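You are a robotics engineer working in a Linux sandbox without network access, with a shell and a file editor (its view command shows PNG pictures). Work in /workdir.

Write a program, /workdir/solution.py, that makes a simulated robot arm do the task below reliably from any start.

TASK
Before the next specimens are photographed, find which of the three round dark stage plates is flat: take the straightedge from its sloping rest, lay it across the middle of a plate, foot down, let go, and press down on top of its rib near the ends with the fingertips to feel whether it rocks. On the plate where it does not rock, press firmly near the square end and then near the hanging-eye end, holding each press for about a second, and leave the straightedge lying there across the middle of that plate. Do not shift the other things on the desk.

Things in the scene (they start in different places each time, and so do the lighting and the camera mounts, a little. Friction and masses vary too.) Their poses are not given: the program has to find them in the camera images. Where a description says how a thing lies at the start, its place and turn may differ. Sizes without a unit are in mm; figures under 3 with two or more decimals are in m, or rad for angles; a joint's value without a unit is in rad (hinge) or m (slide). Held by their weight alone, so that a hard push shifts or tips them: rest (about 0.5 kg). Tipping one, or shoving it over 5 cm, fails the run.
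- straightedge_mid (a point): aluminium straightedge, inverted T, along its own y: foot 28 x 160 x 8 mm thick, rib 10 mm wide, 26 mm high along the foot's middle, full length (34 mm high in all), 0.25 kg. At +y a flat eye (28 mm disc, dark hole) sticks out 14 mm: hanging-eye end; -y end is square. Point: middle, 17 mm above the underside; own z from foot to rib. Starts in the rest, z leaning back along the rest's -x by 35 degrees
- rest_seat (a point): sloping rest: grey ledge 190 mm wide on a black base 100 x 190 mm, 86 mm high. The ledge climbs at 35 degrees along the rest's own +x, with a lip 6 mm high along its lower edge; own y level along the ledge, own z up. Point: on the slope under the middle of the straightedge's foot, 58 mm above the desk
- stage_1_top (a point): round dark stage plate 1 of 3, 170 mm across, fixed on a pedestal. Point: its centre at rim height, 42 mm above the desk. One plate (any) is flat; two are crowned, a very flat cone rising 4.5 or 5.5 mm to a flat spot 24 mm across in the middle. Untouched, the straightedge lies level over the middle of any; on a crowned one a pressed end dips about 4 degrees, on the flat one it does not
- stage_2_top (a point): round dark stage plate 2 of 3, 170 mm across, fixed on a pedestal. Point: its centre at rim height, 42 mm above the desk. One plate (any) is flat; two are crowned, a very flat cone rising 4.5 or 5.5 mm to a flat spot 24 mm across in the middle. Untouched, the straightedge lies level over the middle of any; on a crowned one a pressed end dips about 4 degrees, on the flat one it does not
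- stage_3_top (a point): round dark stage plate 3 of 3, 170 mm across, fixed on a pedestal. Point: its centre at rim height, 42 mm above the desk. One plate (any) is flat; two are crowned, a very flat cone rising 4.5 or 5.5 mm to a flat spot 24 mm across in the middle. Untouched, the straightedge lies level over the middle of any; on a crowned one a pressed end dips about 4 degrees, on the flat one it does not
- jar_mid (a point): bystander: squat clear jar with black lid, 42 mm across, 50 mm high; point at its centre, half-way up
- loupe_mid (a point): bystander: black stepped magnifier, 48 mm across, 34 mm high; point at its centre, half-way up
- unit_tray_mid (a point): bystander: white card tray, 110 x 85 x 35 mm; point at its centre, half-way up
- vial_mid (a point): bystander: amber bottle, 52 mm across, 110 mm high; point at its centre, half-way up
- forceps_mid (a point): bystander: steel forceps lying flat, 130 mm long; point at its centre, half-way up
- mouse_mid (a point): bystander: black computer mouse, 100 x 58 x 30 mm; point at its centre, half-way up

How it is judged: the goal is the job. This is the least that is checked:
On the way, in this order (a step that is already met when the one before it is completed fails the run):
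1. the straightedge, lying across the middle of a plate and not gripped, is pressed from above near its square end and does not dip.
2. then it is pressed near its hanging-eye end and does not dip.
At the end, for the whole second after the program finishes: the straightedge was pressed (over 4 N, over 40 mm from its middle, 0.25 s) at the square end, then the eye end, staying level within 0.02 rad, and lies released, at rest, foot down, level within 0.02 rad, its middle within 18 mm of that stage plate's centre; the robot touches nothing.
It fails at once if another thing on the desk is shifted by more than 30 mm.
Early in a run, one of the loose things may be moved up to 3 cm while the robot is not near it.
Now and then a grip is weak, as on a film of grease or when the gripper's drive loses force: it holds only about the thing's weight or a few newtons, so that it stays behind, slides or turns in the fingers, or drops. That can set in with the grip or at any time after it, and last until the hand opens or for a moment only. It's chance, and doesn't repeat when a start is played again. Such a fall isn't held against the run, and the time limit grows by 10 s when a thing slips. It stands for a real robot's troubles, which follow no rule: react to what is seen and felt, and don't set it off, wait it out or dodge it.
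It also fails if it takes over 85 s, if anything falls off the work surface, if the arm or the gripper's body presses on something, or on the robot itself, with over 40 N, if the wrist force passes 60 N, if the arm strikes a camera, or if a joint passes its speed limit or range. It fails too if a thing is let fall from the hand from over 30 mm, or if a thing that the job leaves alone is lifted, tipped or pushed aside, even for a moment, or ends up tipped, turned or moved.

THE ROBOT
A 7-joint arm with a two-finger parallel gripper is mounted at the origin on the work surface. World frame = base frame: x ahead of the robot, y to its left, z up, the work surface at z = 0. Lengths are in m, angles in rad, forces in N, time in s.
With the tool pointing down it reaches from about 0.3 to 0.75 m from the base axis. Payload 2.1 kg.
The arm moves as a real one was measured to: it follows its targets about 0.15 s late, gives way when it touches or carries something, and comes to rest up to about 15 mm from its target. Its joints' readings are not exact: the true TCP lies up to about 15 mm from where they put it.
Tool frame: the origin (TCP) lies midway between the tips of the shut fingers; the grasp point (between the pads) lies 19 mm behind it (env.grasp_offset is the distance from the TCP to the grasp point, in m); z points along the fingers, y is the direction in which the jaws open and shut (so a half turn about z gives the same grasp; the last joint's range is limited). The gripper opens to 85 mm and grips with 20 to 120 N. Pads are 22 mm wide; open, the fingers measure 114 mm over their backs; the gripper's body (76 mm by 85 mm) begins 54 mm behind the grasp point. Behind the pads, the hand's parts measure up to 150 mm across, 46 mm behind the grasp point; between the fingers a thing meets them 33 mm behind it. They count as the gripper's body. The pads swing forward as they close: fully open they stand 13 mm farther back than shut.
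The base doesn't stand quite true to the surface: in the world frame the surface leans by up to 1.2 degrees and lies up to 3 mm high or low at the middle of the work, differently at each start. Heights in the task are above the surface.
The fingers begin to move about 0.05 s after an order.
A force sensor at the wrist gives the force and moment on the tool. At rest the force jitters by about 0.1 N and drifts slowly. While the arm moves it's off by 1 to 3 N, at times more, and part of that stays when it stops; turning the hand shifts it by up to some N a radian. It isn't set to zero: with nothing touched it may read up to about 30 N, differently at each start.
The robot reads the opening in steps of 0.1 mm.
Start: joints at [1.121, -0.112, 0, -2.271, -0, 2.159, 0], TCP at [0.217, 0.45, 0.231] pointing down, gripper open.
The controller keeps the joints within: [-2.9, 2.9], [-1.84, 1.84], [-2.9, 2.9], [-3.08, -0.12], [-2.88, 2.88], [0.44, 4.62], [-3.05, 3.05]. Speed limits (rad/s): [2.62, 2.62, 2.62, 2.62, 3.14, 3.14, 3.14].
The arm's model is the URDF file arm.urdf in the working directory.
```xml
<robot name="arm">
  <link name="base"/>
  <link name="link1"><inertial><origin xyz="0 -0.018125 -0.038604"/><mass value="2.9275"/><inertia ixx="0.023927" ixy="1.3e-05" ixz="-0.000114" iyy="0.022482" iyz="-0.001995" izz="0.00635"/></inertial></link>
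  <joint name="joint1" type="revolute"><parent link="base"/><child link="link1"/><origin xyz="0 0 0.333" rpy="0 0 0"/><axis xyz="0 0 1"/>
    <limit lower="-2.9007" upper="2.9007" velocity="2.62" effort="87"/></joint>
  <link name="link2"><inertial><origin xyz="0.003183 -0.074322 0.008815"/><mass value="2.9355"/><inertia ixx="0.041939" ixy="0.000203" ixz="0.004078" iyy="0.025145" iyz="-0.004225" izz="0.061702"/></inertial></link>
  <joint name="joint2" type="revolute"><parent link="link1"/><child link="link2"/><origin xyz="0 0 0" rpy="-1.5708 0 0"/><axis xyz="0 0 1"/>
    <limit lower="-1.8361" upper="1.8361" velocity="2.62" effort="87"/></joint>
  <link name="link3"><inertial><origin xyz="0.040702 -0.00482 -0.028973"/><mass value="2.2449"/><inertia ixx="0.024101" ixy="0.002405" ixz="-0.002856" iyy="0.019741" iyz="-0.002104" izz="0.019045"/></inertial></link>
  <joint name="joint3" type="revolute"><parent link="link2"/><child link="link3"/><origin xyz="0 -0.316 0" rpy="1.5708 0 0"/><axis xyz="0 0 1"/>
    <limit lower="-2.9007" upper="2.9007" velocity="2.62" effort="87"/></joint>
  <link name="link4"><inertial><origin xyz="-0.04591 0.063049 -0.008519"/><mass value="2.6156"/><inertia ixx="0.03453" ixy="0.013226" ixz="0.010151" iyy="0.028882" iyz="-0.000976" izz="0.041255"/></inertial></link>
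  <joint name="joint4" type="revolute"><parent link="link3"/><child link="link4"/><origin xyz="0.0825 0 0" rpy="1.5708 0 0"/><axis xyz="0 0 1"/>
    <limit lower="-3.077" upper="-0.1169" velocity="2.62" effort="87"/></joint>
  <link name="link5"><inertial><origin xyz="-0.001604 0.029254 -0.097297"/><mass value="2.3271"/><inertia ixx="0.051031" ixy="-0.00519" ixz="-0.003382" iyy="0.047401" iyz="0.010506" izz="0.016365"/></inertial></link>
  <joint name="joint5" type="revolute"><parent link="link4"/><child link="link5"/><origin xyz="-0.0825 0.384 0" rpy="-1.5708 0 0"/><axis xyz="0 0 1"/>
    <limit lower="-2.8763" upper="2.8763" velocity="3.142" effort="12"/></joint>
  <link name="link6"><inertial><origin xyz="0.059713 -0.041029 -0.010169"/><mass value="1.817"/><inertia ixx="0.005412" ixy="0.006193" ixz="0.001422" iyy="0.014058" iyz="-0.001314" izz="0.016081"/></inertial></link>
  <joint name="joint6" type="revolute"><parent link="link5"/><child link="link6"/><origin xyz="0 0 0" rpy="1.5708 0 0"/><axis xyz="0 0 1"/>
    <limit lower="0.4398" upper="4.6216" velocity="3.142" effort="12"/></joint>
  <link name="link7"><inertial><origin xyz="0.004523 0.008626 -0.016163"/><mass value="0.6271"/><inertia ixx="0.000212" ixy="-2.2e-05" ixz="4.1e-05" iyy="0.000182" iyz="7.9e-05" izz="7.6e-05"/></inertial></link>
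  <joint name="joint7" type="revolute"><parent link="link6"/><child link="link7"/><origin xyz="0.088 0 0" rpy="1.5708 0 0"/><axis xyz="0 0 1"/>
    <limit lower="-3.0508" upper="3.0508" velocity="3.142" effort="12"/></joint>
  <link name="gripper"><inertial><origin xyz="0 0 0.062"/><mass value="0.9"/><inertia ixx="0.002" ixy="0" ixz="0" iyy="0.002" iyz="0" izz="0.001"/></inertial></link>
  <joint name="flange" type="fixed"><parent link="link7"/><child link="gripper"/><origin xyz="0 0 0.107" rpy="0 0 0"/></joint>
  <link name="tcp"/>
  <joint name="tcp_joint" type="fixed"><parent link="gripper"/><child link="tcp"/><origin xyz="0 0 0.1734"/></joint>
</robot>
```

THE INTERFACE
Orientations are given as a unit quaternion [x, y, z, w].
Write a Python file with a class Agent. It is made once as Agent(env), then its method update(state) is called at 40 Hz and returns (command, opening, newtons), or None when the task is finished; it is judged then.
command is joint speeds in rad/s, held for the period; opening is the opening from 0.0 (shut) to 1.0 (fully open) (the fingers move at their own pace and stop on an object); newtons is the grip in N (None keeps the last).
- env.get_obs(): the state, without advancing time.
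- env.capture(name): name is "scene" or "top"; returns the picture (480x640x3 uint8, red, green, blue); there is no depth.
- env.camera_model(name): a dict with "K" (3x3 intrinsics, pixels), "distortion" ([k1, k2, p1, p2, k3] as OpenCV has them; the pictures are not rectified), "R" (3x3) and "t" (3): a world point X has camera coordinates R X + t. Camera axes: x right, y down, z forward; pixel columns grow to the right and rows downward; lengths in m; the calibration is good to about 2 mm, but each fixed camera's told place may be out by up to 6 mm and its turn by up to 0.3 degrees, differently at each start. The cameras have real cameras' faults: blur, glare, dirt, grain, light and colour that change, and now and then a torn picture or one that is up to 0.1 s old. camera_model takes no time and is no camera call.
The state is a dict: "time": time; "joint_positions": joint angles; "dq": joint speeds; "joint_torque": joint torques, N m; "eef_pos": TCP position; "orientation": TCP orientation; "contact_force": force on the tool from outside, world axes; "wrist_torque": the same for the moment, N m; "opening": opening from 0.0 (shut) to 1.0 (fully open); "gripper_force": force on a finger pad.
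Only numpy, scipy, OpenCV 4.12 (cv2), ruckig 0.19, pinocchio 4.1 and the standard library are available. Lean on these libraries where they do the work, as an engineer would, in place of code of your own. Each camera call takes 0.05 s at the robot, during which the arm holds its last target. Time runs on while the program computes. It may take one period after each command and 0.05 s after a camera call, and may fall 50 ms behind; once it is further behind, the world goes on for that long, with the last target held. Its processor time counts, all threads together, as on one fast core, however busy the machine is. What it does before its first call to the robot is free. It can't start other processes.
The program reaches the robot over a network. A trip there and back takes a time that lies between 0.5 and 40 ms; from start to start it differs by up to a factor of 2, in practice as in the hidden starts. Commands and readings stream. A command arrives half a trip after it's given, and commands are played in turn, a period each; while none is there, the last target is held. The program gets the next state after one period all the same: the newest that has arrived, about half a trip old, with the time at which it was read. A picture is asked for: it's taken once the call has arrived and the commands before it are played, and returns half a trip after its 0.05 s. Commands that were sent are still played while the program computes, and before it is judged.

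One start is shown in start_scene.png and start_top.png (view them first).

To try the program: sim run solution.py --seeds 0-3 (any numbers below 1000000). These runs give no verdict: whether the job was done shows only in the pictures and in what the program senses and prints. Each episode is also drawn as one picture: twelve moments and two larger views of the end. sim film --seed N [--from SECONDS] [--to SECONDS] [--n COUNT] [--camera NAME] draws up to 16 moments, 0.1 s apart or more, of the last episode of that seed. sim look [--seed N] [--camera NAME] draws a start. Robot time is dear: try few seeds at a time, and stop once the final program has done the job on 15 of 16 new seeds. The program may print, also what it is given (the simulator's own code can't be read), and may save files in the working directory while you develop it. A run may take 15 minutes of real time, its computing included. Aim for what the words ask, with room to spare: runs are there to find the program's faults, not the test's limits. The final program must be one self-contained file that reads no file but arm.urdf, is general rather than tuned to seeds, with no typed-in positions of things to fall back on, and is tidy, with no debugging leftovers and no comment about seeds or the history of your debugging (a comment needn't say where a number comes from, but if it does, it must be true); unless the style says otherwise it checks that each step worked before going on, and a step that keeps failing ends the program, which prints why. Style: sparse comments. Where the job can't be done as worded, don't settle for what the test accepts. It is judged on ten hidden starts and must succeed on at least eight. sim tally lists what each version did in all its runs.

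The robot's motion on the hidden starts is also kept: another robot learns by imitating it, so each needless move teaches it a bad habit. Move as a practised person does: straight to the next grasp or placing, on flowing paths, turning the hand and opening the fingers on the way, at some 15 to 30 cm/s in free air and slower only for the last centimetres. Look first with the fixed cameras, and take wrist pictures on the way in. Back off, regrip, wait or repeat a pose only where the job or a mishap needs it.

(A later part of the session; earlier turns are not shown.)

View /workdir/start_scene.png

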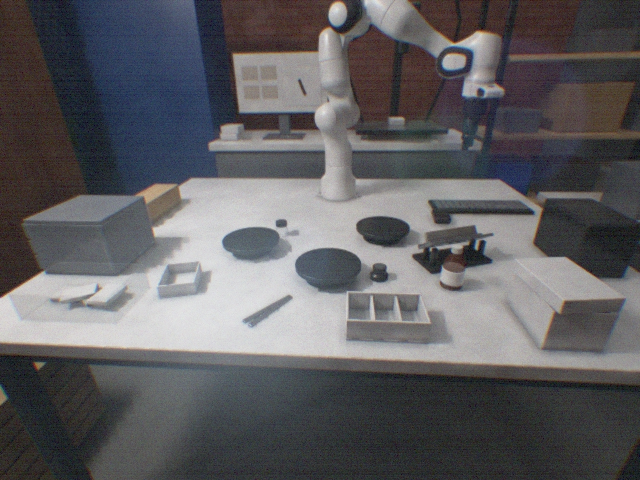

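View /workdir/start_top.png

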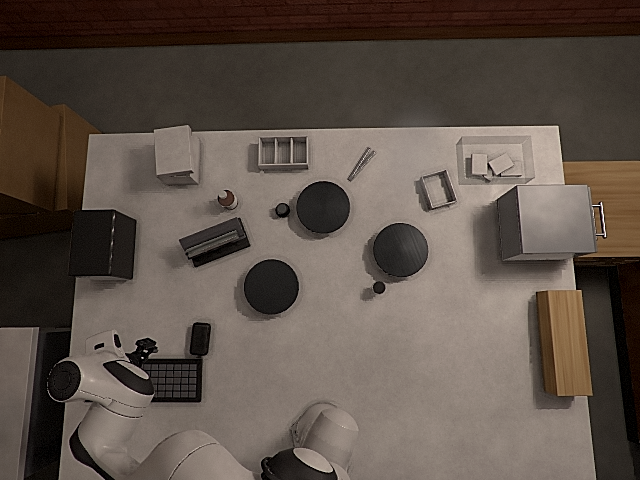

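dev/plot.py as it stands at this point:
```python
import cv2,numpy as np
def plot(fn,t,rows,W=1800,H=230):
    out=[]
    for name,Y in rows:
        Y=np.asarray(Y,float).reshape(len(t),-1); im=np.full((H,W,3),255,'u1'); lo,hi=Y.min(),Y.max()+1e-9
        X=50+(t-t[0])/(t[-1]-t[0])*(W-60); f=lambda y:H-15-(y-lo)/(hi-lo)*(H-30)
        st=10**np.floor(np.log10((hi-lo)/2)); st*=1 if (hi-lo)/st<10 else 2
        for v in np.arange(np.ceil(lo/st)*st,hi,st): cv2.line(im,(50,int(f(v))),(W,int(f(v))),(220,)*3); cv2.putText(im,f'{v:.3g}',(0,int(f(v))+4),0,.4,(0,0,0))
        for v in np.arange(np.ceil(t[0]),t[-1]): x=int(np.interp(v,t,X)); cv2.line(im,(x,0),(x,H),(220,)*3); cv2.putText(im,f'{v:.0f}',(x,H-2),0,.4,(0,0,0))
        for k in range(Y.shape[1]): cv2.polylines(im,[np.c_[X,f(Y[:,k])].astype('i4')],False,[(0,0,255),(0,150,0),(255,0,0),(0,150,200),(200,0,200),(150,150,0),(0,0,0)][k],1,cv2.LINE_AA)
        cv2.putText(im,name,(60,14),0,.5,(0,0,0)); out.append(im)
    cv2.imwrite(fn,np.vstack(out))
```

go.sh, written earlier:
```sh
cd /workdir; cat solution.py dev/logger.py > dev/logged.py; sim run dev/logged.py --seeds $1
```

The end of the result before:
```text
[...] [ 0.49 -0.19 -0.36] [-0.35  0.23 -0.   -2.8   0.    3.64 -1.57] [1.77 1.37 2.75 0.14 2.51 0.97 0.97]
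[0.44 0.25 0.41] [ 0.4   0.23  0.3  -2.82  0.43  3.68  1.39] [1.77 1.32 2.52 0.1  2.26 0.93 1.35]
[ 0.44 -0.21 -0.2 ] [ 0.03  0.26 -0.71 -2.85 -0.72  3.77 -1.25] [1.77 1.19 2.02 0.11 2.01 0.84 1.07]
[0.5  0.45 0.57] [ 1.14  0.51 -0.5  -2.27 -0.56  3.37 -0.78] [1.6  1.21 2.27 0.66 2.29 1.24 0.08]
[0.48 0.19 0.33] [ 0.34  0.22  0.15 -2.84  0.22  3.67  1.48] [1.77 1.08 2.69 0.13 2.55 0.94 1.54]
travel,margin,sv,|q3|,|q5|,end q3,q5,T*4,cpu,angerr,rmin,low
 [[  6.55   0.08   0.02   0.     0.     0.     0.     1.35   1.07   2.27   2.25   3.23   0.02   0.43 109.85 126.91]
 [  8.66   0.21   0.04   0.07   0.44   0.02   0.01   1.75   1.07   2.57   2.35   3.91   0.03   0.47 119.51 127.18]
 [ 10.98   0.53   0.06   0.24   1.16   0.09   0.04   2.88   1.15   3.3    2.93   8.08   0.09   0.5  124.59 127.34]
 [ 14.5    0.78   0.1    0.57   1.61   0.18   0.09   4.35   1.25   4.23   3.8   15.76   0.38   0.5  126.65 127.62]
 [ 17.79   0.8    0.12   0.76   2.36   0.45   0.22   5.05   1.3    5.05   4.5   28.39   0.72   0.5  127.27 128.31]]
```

```bash
cd /workdir; bash dev/go.sh 0-1; cat > dev/pl.py <<'E'
import sys;sys.path.insert(0,'dev')
from plot import *; import pickle, pinocchio as pin
d=pickle.load(open('dev/data/'+sys.argv[1]+'.pkl','rb')); a,b=map(float,sys.argv[2:4]) if len(sys.argv)>2 else (0,999)
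L=[l for l in d['log'] if a<=l['time']<=b]; A=lambda k:np.array([l[k] for l in L]); t=A('time'); pm,pr=A('pm'),A('pr'); dl=np.concatenate([pr[:1]]*4+[pr[:-4]])
ang=np.array([pin.log3(x[:3,:3]@y[:3,:3].T) for x,y in zip(pm,dl)])*57.3
v=np.linalg.norm(np.gradient(A('eef_pos'),axis=0),axis=1)/np.gradient(t)
plot('dev/p.png',t,[('z mm',1e3*np.c_[pm[:,2,3],pr[:,2,3]].clip(0,.16)),('err mm',1e3*(pm-dl)[:,:3,3].clip(-.008,.008)),('ang',ang.clip(-3,3)),('F',A('contact_force')-d['log'][0]['contact_force']),('push',A('push')),('v',v),('cmd',np.gradient(A('qt'),axis=0)/.025),('open mm, grip',np.c_[A('opening')*85,A('op')*1e3,A('gripper_force')])],H=190)
p=None
for l in L:
    if l['tag']!=p: p=l['tag']; print(round(l['time'],2),p,end='; ')
print('\ncpu',[(round(l['time'],1),round(l['cpu'],3)) for l in L if l['cpu']>.02])
E
```

```text
seed 0: ran (16.81 s, 0.17 s of it while the program computed)
  peaks (forces smoothed over 0.04 s; joint_speed as a share of its limit): {'wrist_N': 11.37, 'joint_speed': 0.41}
  printed:
       rest/top [-0. -0.] 0.58 
       rest/scene [-0.8 -4. ] 0.66 
       rest/top [-0.  -0.2] 0.56 
       rest/scene [ 0.4 -0.4] 0.70 
       hand/top [0.6 2.2] 0.63 
       hand/scene [-1.4  0.6] 0.67 
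       cap/top [ 1.4 -0.4] 0.83 
       hand/scene [ 1. -0.] 0.68 
    Plate 1: ends dip by [0.  0.1] mm
    log r30560_0.pkl
seed 1: ran (20.59 s, 0.19 s of it while the program computed)
  peaks (forces smoothed over 0.04 s; joint_speed as a share of its limit): {'wrist_N': 10.16, 'joint_speed': 0.4}
  printed:
       rest/top [-0.   0.2] 0.92 
       rest/scene [-3.8  1.4] 0.80 
       rest/top [-0. -0.] 0.92 
       rest/scene [-0.  -0.2] 0.76 
       hand/top [-3.6 -1.8] 0.52 
       hand/scene [0.2 0.4] 0.54 
       cap/top [2.8 2. ] 0.97 
       hand/scene [ 1.  -3.6] 0.74 REJECTED
    Plate 2: ends dip by [3.1] mm
    Stopped: lost
    log r40115_0.pkl
seed 0 drawn, picture: /workdir/pics/film_51_0.png
seed 1 drawn, picture: /workdir/pics/film_51_1.png
2 run
```

```bash
cd /workdir; python3 dev/pl.py r30560_0; cp dev/p.png dev/p0.png; python3 dev/pl.py r40115_0
```

View /workdir/dev/p0.png

View /workdir/dev/p.png

View /workdir/pics/film_51_1.png

```text
0.0 take_from_rest/move; 2.98 take_from_rest/wait; 3.18 take_from_rest/move; 4.25 take_from_rest/wait; 4.3 take_from_rest/close; 4.7 lay_on/land/move; 7.6 lay_on/land/bear; 7.8 lay_on/wait; 7.95 test/move; 8.5 test/wait; 8.97 test/land/move; 9.37 test/land/bear; 9.49 test/land/move; 10.72 test/land/bear; 10.92 test/bear; 11.92 test/land/move; 13.37 test/land/bear; 13.64 test/bear; 14.64 move; 15.39 ; 
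cpu [(0.0, 0.261), (3.2, 0.037)]
0.0 take_from_rest/move; 5.51 take_from_rest/wait; 5.71 take_from_rest/move; 6.76 take_from_rest/wait; 6.81 take_from_rest/close; 7.21 lay_on/land/move; 10.83 lay_on/land/bear; 10.96 lay_on/wait; 11.11 test/move; 11.66 test/wait; 12.12 test/land/move; 12.43 test/land/bear; 12.62 test/land/move; 13.95 test/land/bear; 14.22 retake/move; 15.53 retake/close; 15.93 lay_on/land/move; 18.95 lay_on/land/bear; 19.18 ; 
cpu [(0.0, 0.266), (5.7, 0.04)]
```

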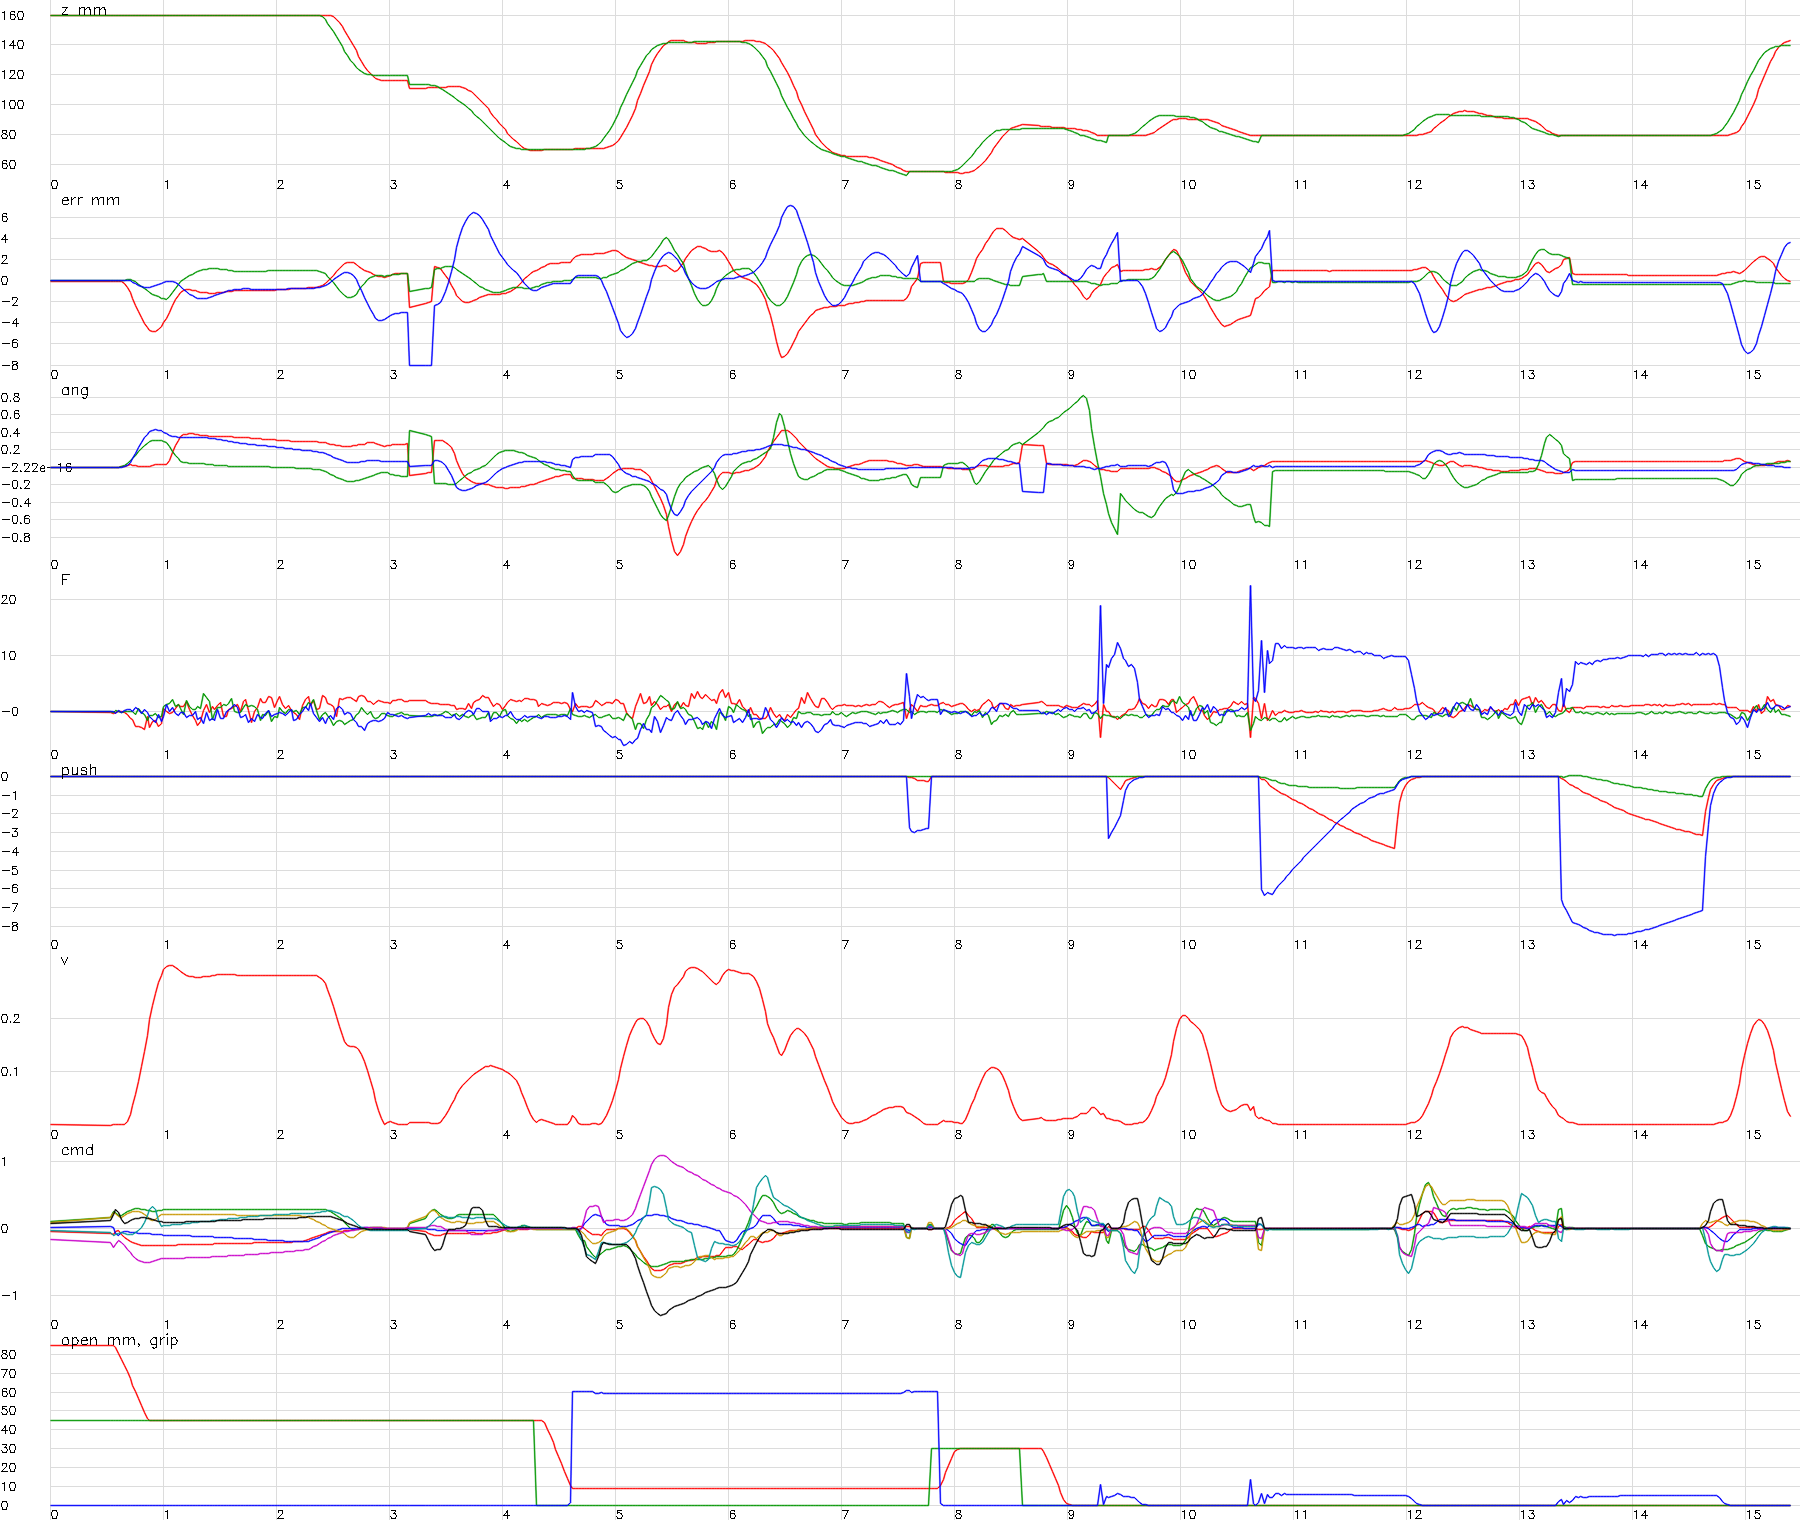

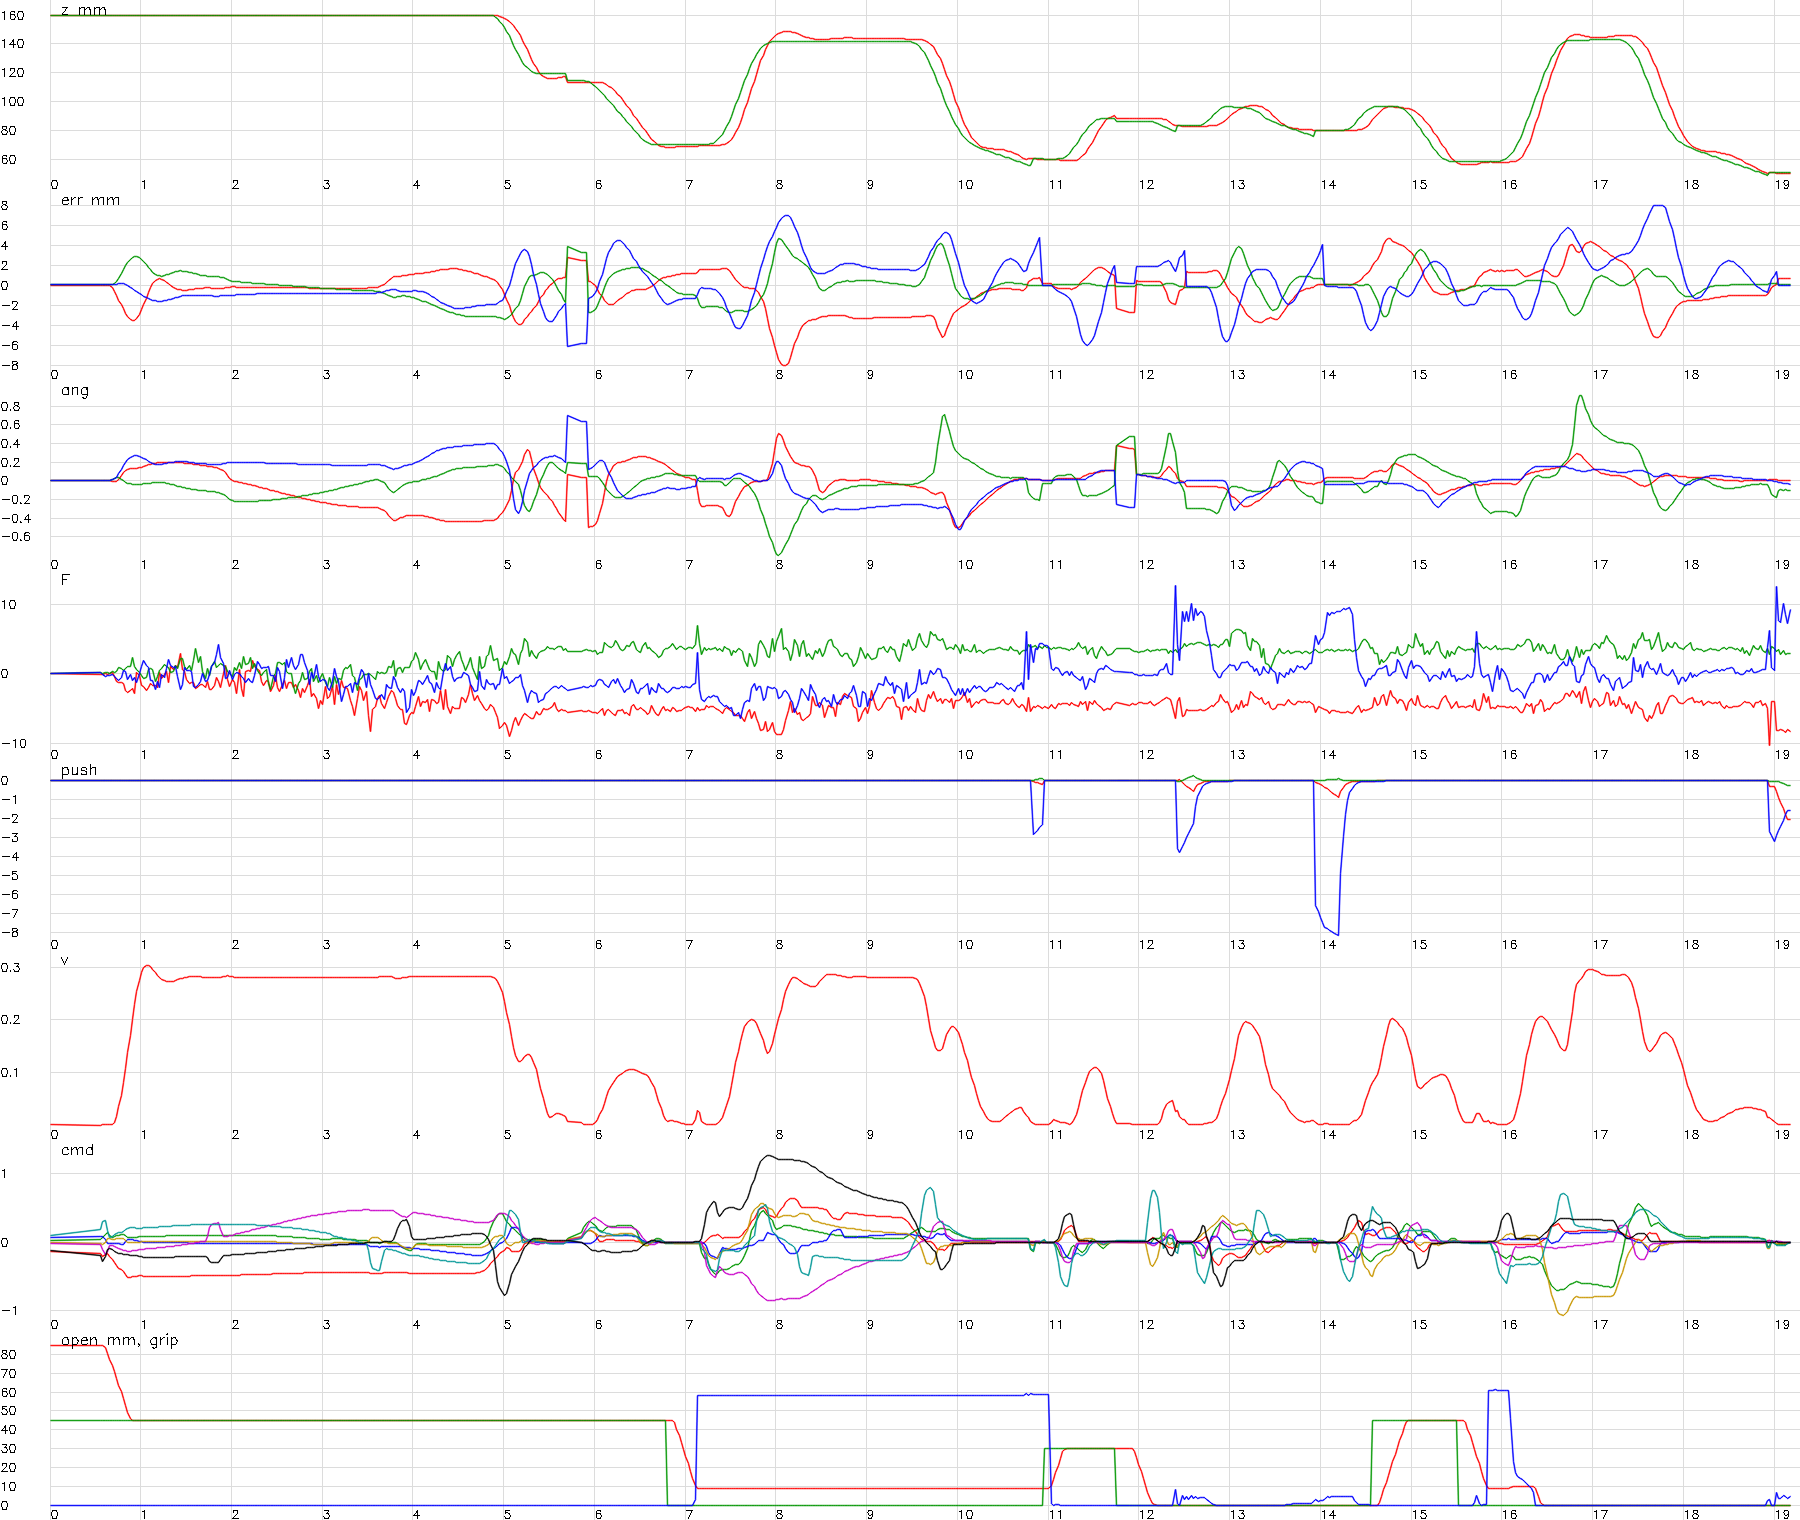

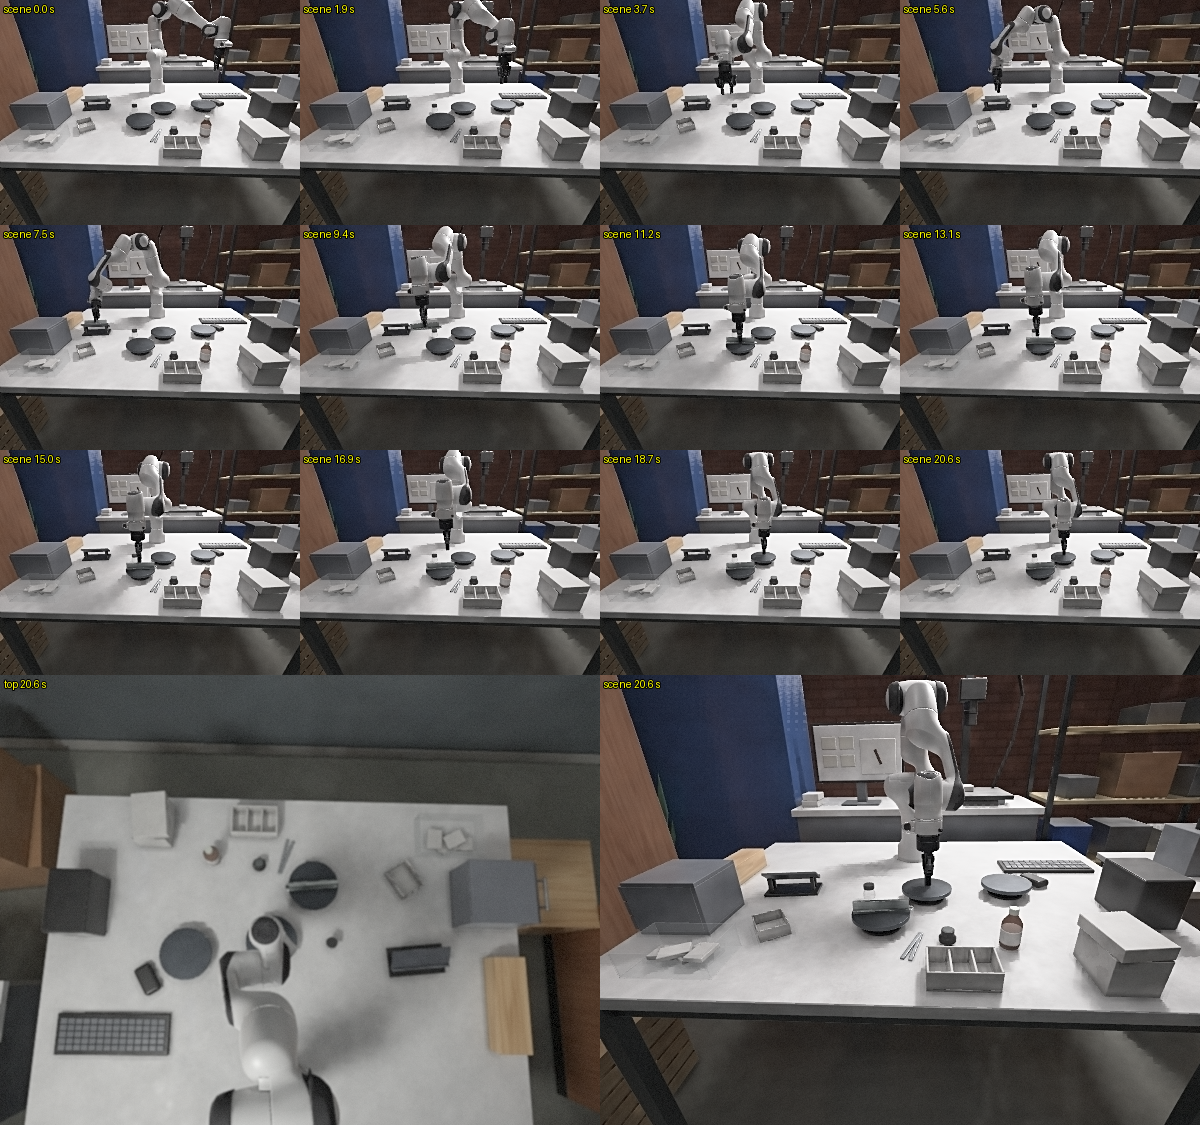

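```bash
cd /workdir; cat > dev/id.py <<'E'
import sys,glob,pickle,numpy as np,pinocchio as pin
np.set_printoptions(suppress=True,linewidth=200,precision=2)
m=pin.buildModelFromUrdf('arm.urdf'); D=m.createData()
for f in sys.argv[1:]:
    L=pickle.load(open(f,'rb'))['log']; A=lambda k:np.array([l[k] for l in L]); t=A('time'); q,qt,dq=A('joint_positions'),A('qt'),A('dq')
    J=np.array([pin.computeFrameJacobian(m,D,x,m.getFrameId('gripper'),pin.LOCAL_WORLD_ALIGNED) for x in q]); dd=np.gradient(dq,axis=0)/.025
    G=np.array([pin.computeGeneralizedGravity(m,D,x).copy() for x in q]); T=A('joint_torque')-G
    ok=np.convolve(np.r_[np.diff(t),0]>.03,np.ones(13),'same')==0; ok[:10]=0
    sh=lambda x,k:np.roll(x,int(k),0)*(1-k%1)+np.roll(x,int(k)+1,0)*(k%1)
    b=[]
    for k in np.arange(3,6,.1):
        e=sh(qt,k)-q; I=np.eye(7); c=[]
        for v in(e,-dq):
            c+=[v*I[j] for j in range(7)]
            for a,z in((0,3),(3,6)): c.append(np.einsum('nij,ni->nj',J[:,a:z],np.einsum('nij,nj->ni',J[:,a:z],v)))
        X=np.stack(c+[np.ones_like(q)*I[j] for j in range(7)]+[G],-1); c=np.linalg.lstsq(X[ok].reshape(-1,X.shape[-1]),T[ok].ravel(),rcond=None)[0]; b.append(((X@c-T)[ok].std(),k,c))
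    s,k,c=min(b,key=lambda x:x[0]); print(f[-12:],round(s,3),round(k,1),c[:9].round(0),c[9:18].round(1),c[18:])
    R=A('joint_torque')-np.array([pin.rnea(m,D,a,b,c).copy() for a,b,c in zip(q,dq,dd)]); o=[]
    free=ok&(A('gripper_force')<1)&(abs(A('push')[:,2])<.1)
    for j in range(7):
        s=free&(abs(dq[:,j])>.02); X=np.c_[np.sign(dq[:,j]),dq[:,j],dd[:,j],np.ones(len(t))]; c=np.linalg.lstsq(X[s],R[s,j],rcond=None)[0]; o.append([*c,(X[s]@c-R[s,j]).std()])
    print(np.array(o).T)
E
python3 dev/id.py dev/data/r*.pkl
```

```text
r30560_0.pkl 0.078 4.4 [ 39.  30.  50.  25.  35.  25.  11. 750.  14.] [ 4.4  6.6  4.4  5.   3.   1.7  1.  35.3  1.9] [-0.35  0.25 -0.29 -0.28 -0.03  0.03 -0.09  0.03]
[[ 0.95  1.19  0.97  0.96  0.81  0.88  0.47]
 [-2.12 -0.63 -3.4  -0.29 -0.16  0.08  0.12]
 [ 0.09  0.25 -0.02  0.04  0.01  0.05  0.03]
 [-0.4  -1.42 -0.03  0.73 -0.02 -0.12 -0.01]
 [ 0.15  0.36  0.14  0.25  0.04  0.07  0.04]]
r40115_0.pkl 0.158 4.3 [ 40.  27.  51.  25.  35.  25.  11. 771.  15.] [ 4.8  6.2  6.6  5.3  3.   1.7  1.  36.9  2.1] [ 0.14  0.43  0.11  0.01 -0.    0.02 -0.13  0.02]
[[ 0.78  1.39  0.91  0.89  0.8   0.88  0.49]
 [-0.83 -0.2  -5.57 -0.4  -0.57  0.44  0.12]
 [ 0.27  0.29  0.06  0.11 -0.    0.05  0.03]
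 [ 0.2  -1.37  0.76  0.96  0.13 -0.15 -0.03]
 [ 0.49  0.26  0.35  0.18  0.09  0.13  0.06]]
```

```bash
cd /workdir; cat > dev/armsim.py <<'E'
import sys;sys.path.insert(0,'.')
import pickle,numpy as np,pinocchio as pin
from collections import deque
np.set_printoptions(suppress=True,linewidth=200,precision=2)
m=pin.buildModelFromUrdf('arm.urdf'); D=m.createData(); fl=m.getFrameId('gripper'); tc=m.getFrameId('tcp'); DT=.025
Kq=np.diag([40.,30,50,25,35,25,10]);Kd=np.diag([4.,6,5,5,3,2,1]);Kx=np.repeat([750.,15],3);Dx=np.repeat([37.,2],3)
def jac(q,f): return pin.computeFrameJacobian(m,D,q,f,pin.LOCAL_WORLD_ALIGNED)
def fk(q): pin.framesForwardKinematics(m,D,q); return D.oMf[tc].translation.copy()
class Sim:
    def __init__(s,q,fs=1,g=.03,dl=4.35): s.q=q.copy(); s.v=np.zeros(7); s.h=[q.copy()]*8; s.fr=np.array([.8,1.25,.85,.9,.8,.88,.48])*fs; s.g=g; s.dl=dl; s.f=np.zeros(7)
    def step(s,qt):
        s.h=s.h[1:]+[qt.copy()]; J=jac(s.q,fl); K=Kq+(J.T*Kx)@J; B=Kd+(J.T*Dx)@J; h=.005
        M=pin.crba(m,D,s.q)+np.diag([.15,.25,.1,.12,.02,.05,.03]); G=pin.computeGeneralizedGravity(m,D,s.q)*s.g; Mi=np.linalg.inv(M+h*B)
        for i in range(5):
            x=7-(s.dl-1)-(1-(i+1)/5); k=int(x); t=s.h[k]+(x-k)*(s.h[k+1]-s.h[k])
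            v=Mi@(M@s.v+h*(K@(t-s.q)-G+s.f))
            for it in range(3):
                for j in range(7):
                    n=min(max(s.f[j]-v[j]/(h*Mi[j,j]),-s.fr[j]),s.fr[j]); v+=Mi[j]*h*(n-s.f[j]); s.f[j]=n
            s.v=v; s.q=s.q+h*v
        return s.q
def run(R,fr,look,ki,kp,inert,rate=.35,vs=.02,calmv=.08,**kw):
    s=Sim(R[0],**kw); q=R[0]; sl=np.zeros(7); trim=np.zeros(7); V=np.diff(R,axis=0,prepend=R[:1])/DT; E=[]; C=[]
    for i,r in enumerate(R):
        J=jac(r,fl); K=Kq+(J.T*Kx)@J; B=Kd+(J.T*Dx)@J; v=V[i]; a=(V[min(i+1,len(R)-1)]-V[i-1])/2/DT*(i>0)
        sl=np.clip(sl+np.clip(V[min(i+look,len(R)-1)]/vs,-rate,rate),-1,1)
        e=R[max(i-4,0)]-q; calm=1/(1+(np.linalg.norm(J[:3]@v)/calmv)**2)
        trim+=ki*calm*DT*K@e
        t=r+kp*calm*e+np.linalg.solve(K,B@v+inert*(pin.crba(m,D,r)+np.diag([.15,.25,.1,.12,.02,.05,.03]))@a+fr*sl+trim); C.append(t)
        E.append([*(fk(q)-fk(R[max(i-4,0)])),np.linalg.norm(J[:3]@V[max(i-4,0)])]); q=s.step(t)
    return np.array(E),np.array(C)
if __name__=='__main__':
    Rs=[]
    for f in('r30560_0','r40115_0'):
        L=pickle.load(open(f'dev/data/{f}.pkl','rb'))['log']; R=np.array([l['qr'] for l in L]); dR=np.diff(R,axis=0); 
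        for i in range(len(dR)):
            if 'bear' in L[i+1]['tag'] or 'wait' in L[i+1]['tag']: dR[i]=0
        Rs.append(R[0]+np.cumsum(dR,0)[:560])
    f0=np.array([.75,.85,.8,.7,.72,.85,.45]); f1=np.array([.8,1.2,.85,.88,.78,.86,.47])
    for p in [(f0,0,3,0,.8),(f1,0,3,0,1),(f1,2,3,0,1),(f1,3,3,0,1),(f1,2,1.5,0,1),(f1,2,2,.3,1),(f1,2,2,0,1,.35,.01),(f1,3,2,0,1,.35,.01),(f1,2,2,0,1,.5,.01),(f1,2,2,0,1,.35,.01,.04)]:
        o=[]
        for kw in(dict(),dict(fs=.8,dl=3.8),dict(fs=1.2,dl=5)):
            E=np.vstack([run(R,*p,**kw)[0] for R in Rs]); n=np.linalg.norm(E[:,:3],axis=1)*1e3; sl=E[:,3]<.04; o+=[n.max(),n[sl].mean(),n[sl].max()]
        print(p[1:],np.array(o))
E
OMP_NUM_THREADS=1 python3 dev/armsim.py
```

```text
(0, 3, 0, 0.8) [ 9.75  2.02  5.23  8.17  2.21  5.72 12.74  2.48  7.18]
(0, 3, 0, 1) [ 8.57  1.88  5.83  9.84  2.38  9.12 10.2   2.05  5.07]
(2, 3, 0, 1) [5.37 1.52 5.18 8.83 2.03 8.83 8.52 1.73 4.61]
(3, 3, 0, 1) [4.49 1.35 4.44 8.32 1.87 8.32 7.87 1.64 4.18]
(2, 1.5, 0, 1) [4.79 1.28 2.9  5.88 1.84 5.43 7.6  1.25 2.84]
(2, 2, 0.3, 1) [4.83 1.3  3.35 5.72 1.55 5.72 7.59 1.47 3.22]
(2, 2, 0, 1, 0.35, 0.01) [4.89 1.23 3.14 6.14 1.76 6.14 7.59 1.35 2.87]
(3, 2, 0, 1, 0.35, 0.01) [3.99 1.03 2.58 5.74 1.63 5.74 7.57 1.26 2.83]
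(2, 2, 0, 1, 0.5, 0.01) [4.04 1.05 2.55 5.98 1.65 5.98 7.57 1.24 2.86]
(2, 2, 0, 1, 0.35, 0.01, 0.04) [4.68 1.21 2.99 6.34 1.84 5.63 7.67 1.09 3.03]
```

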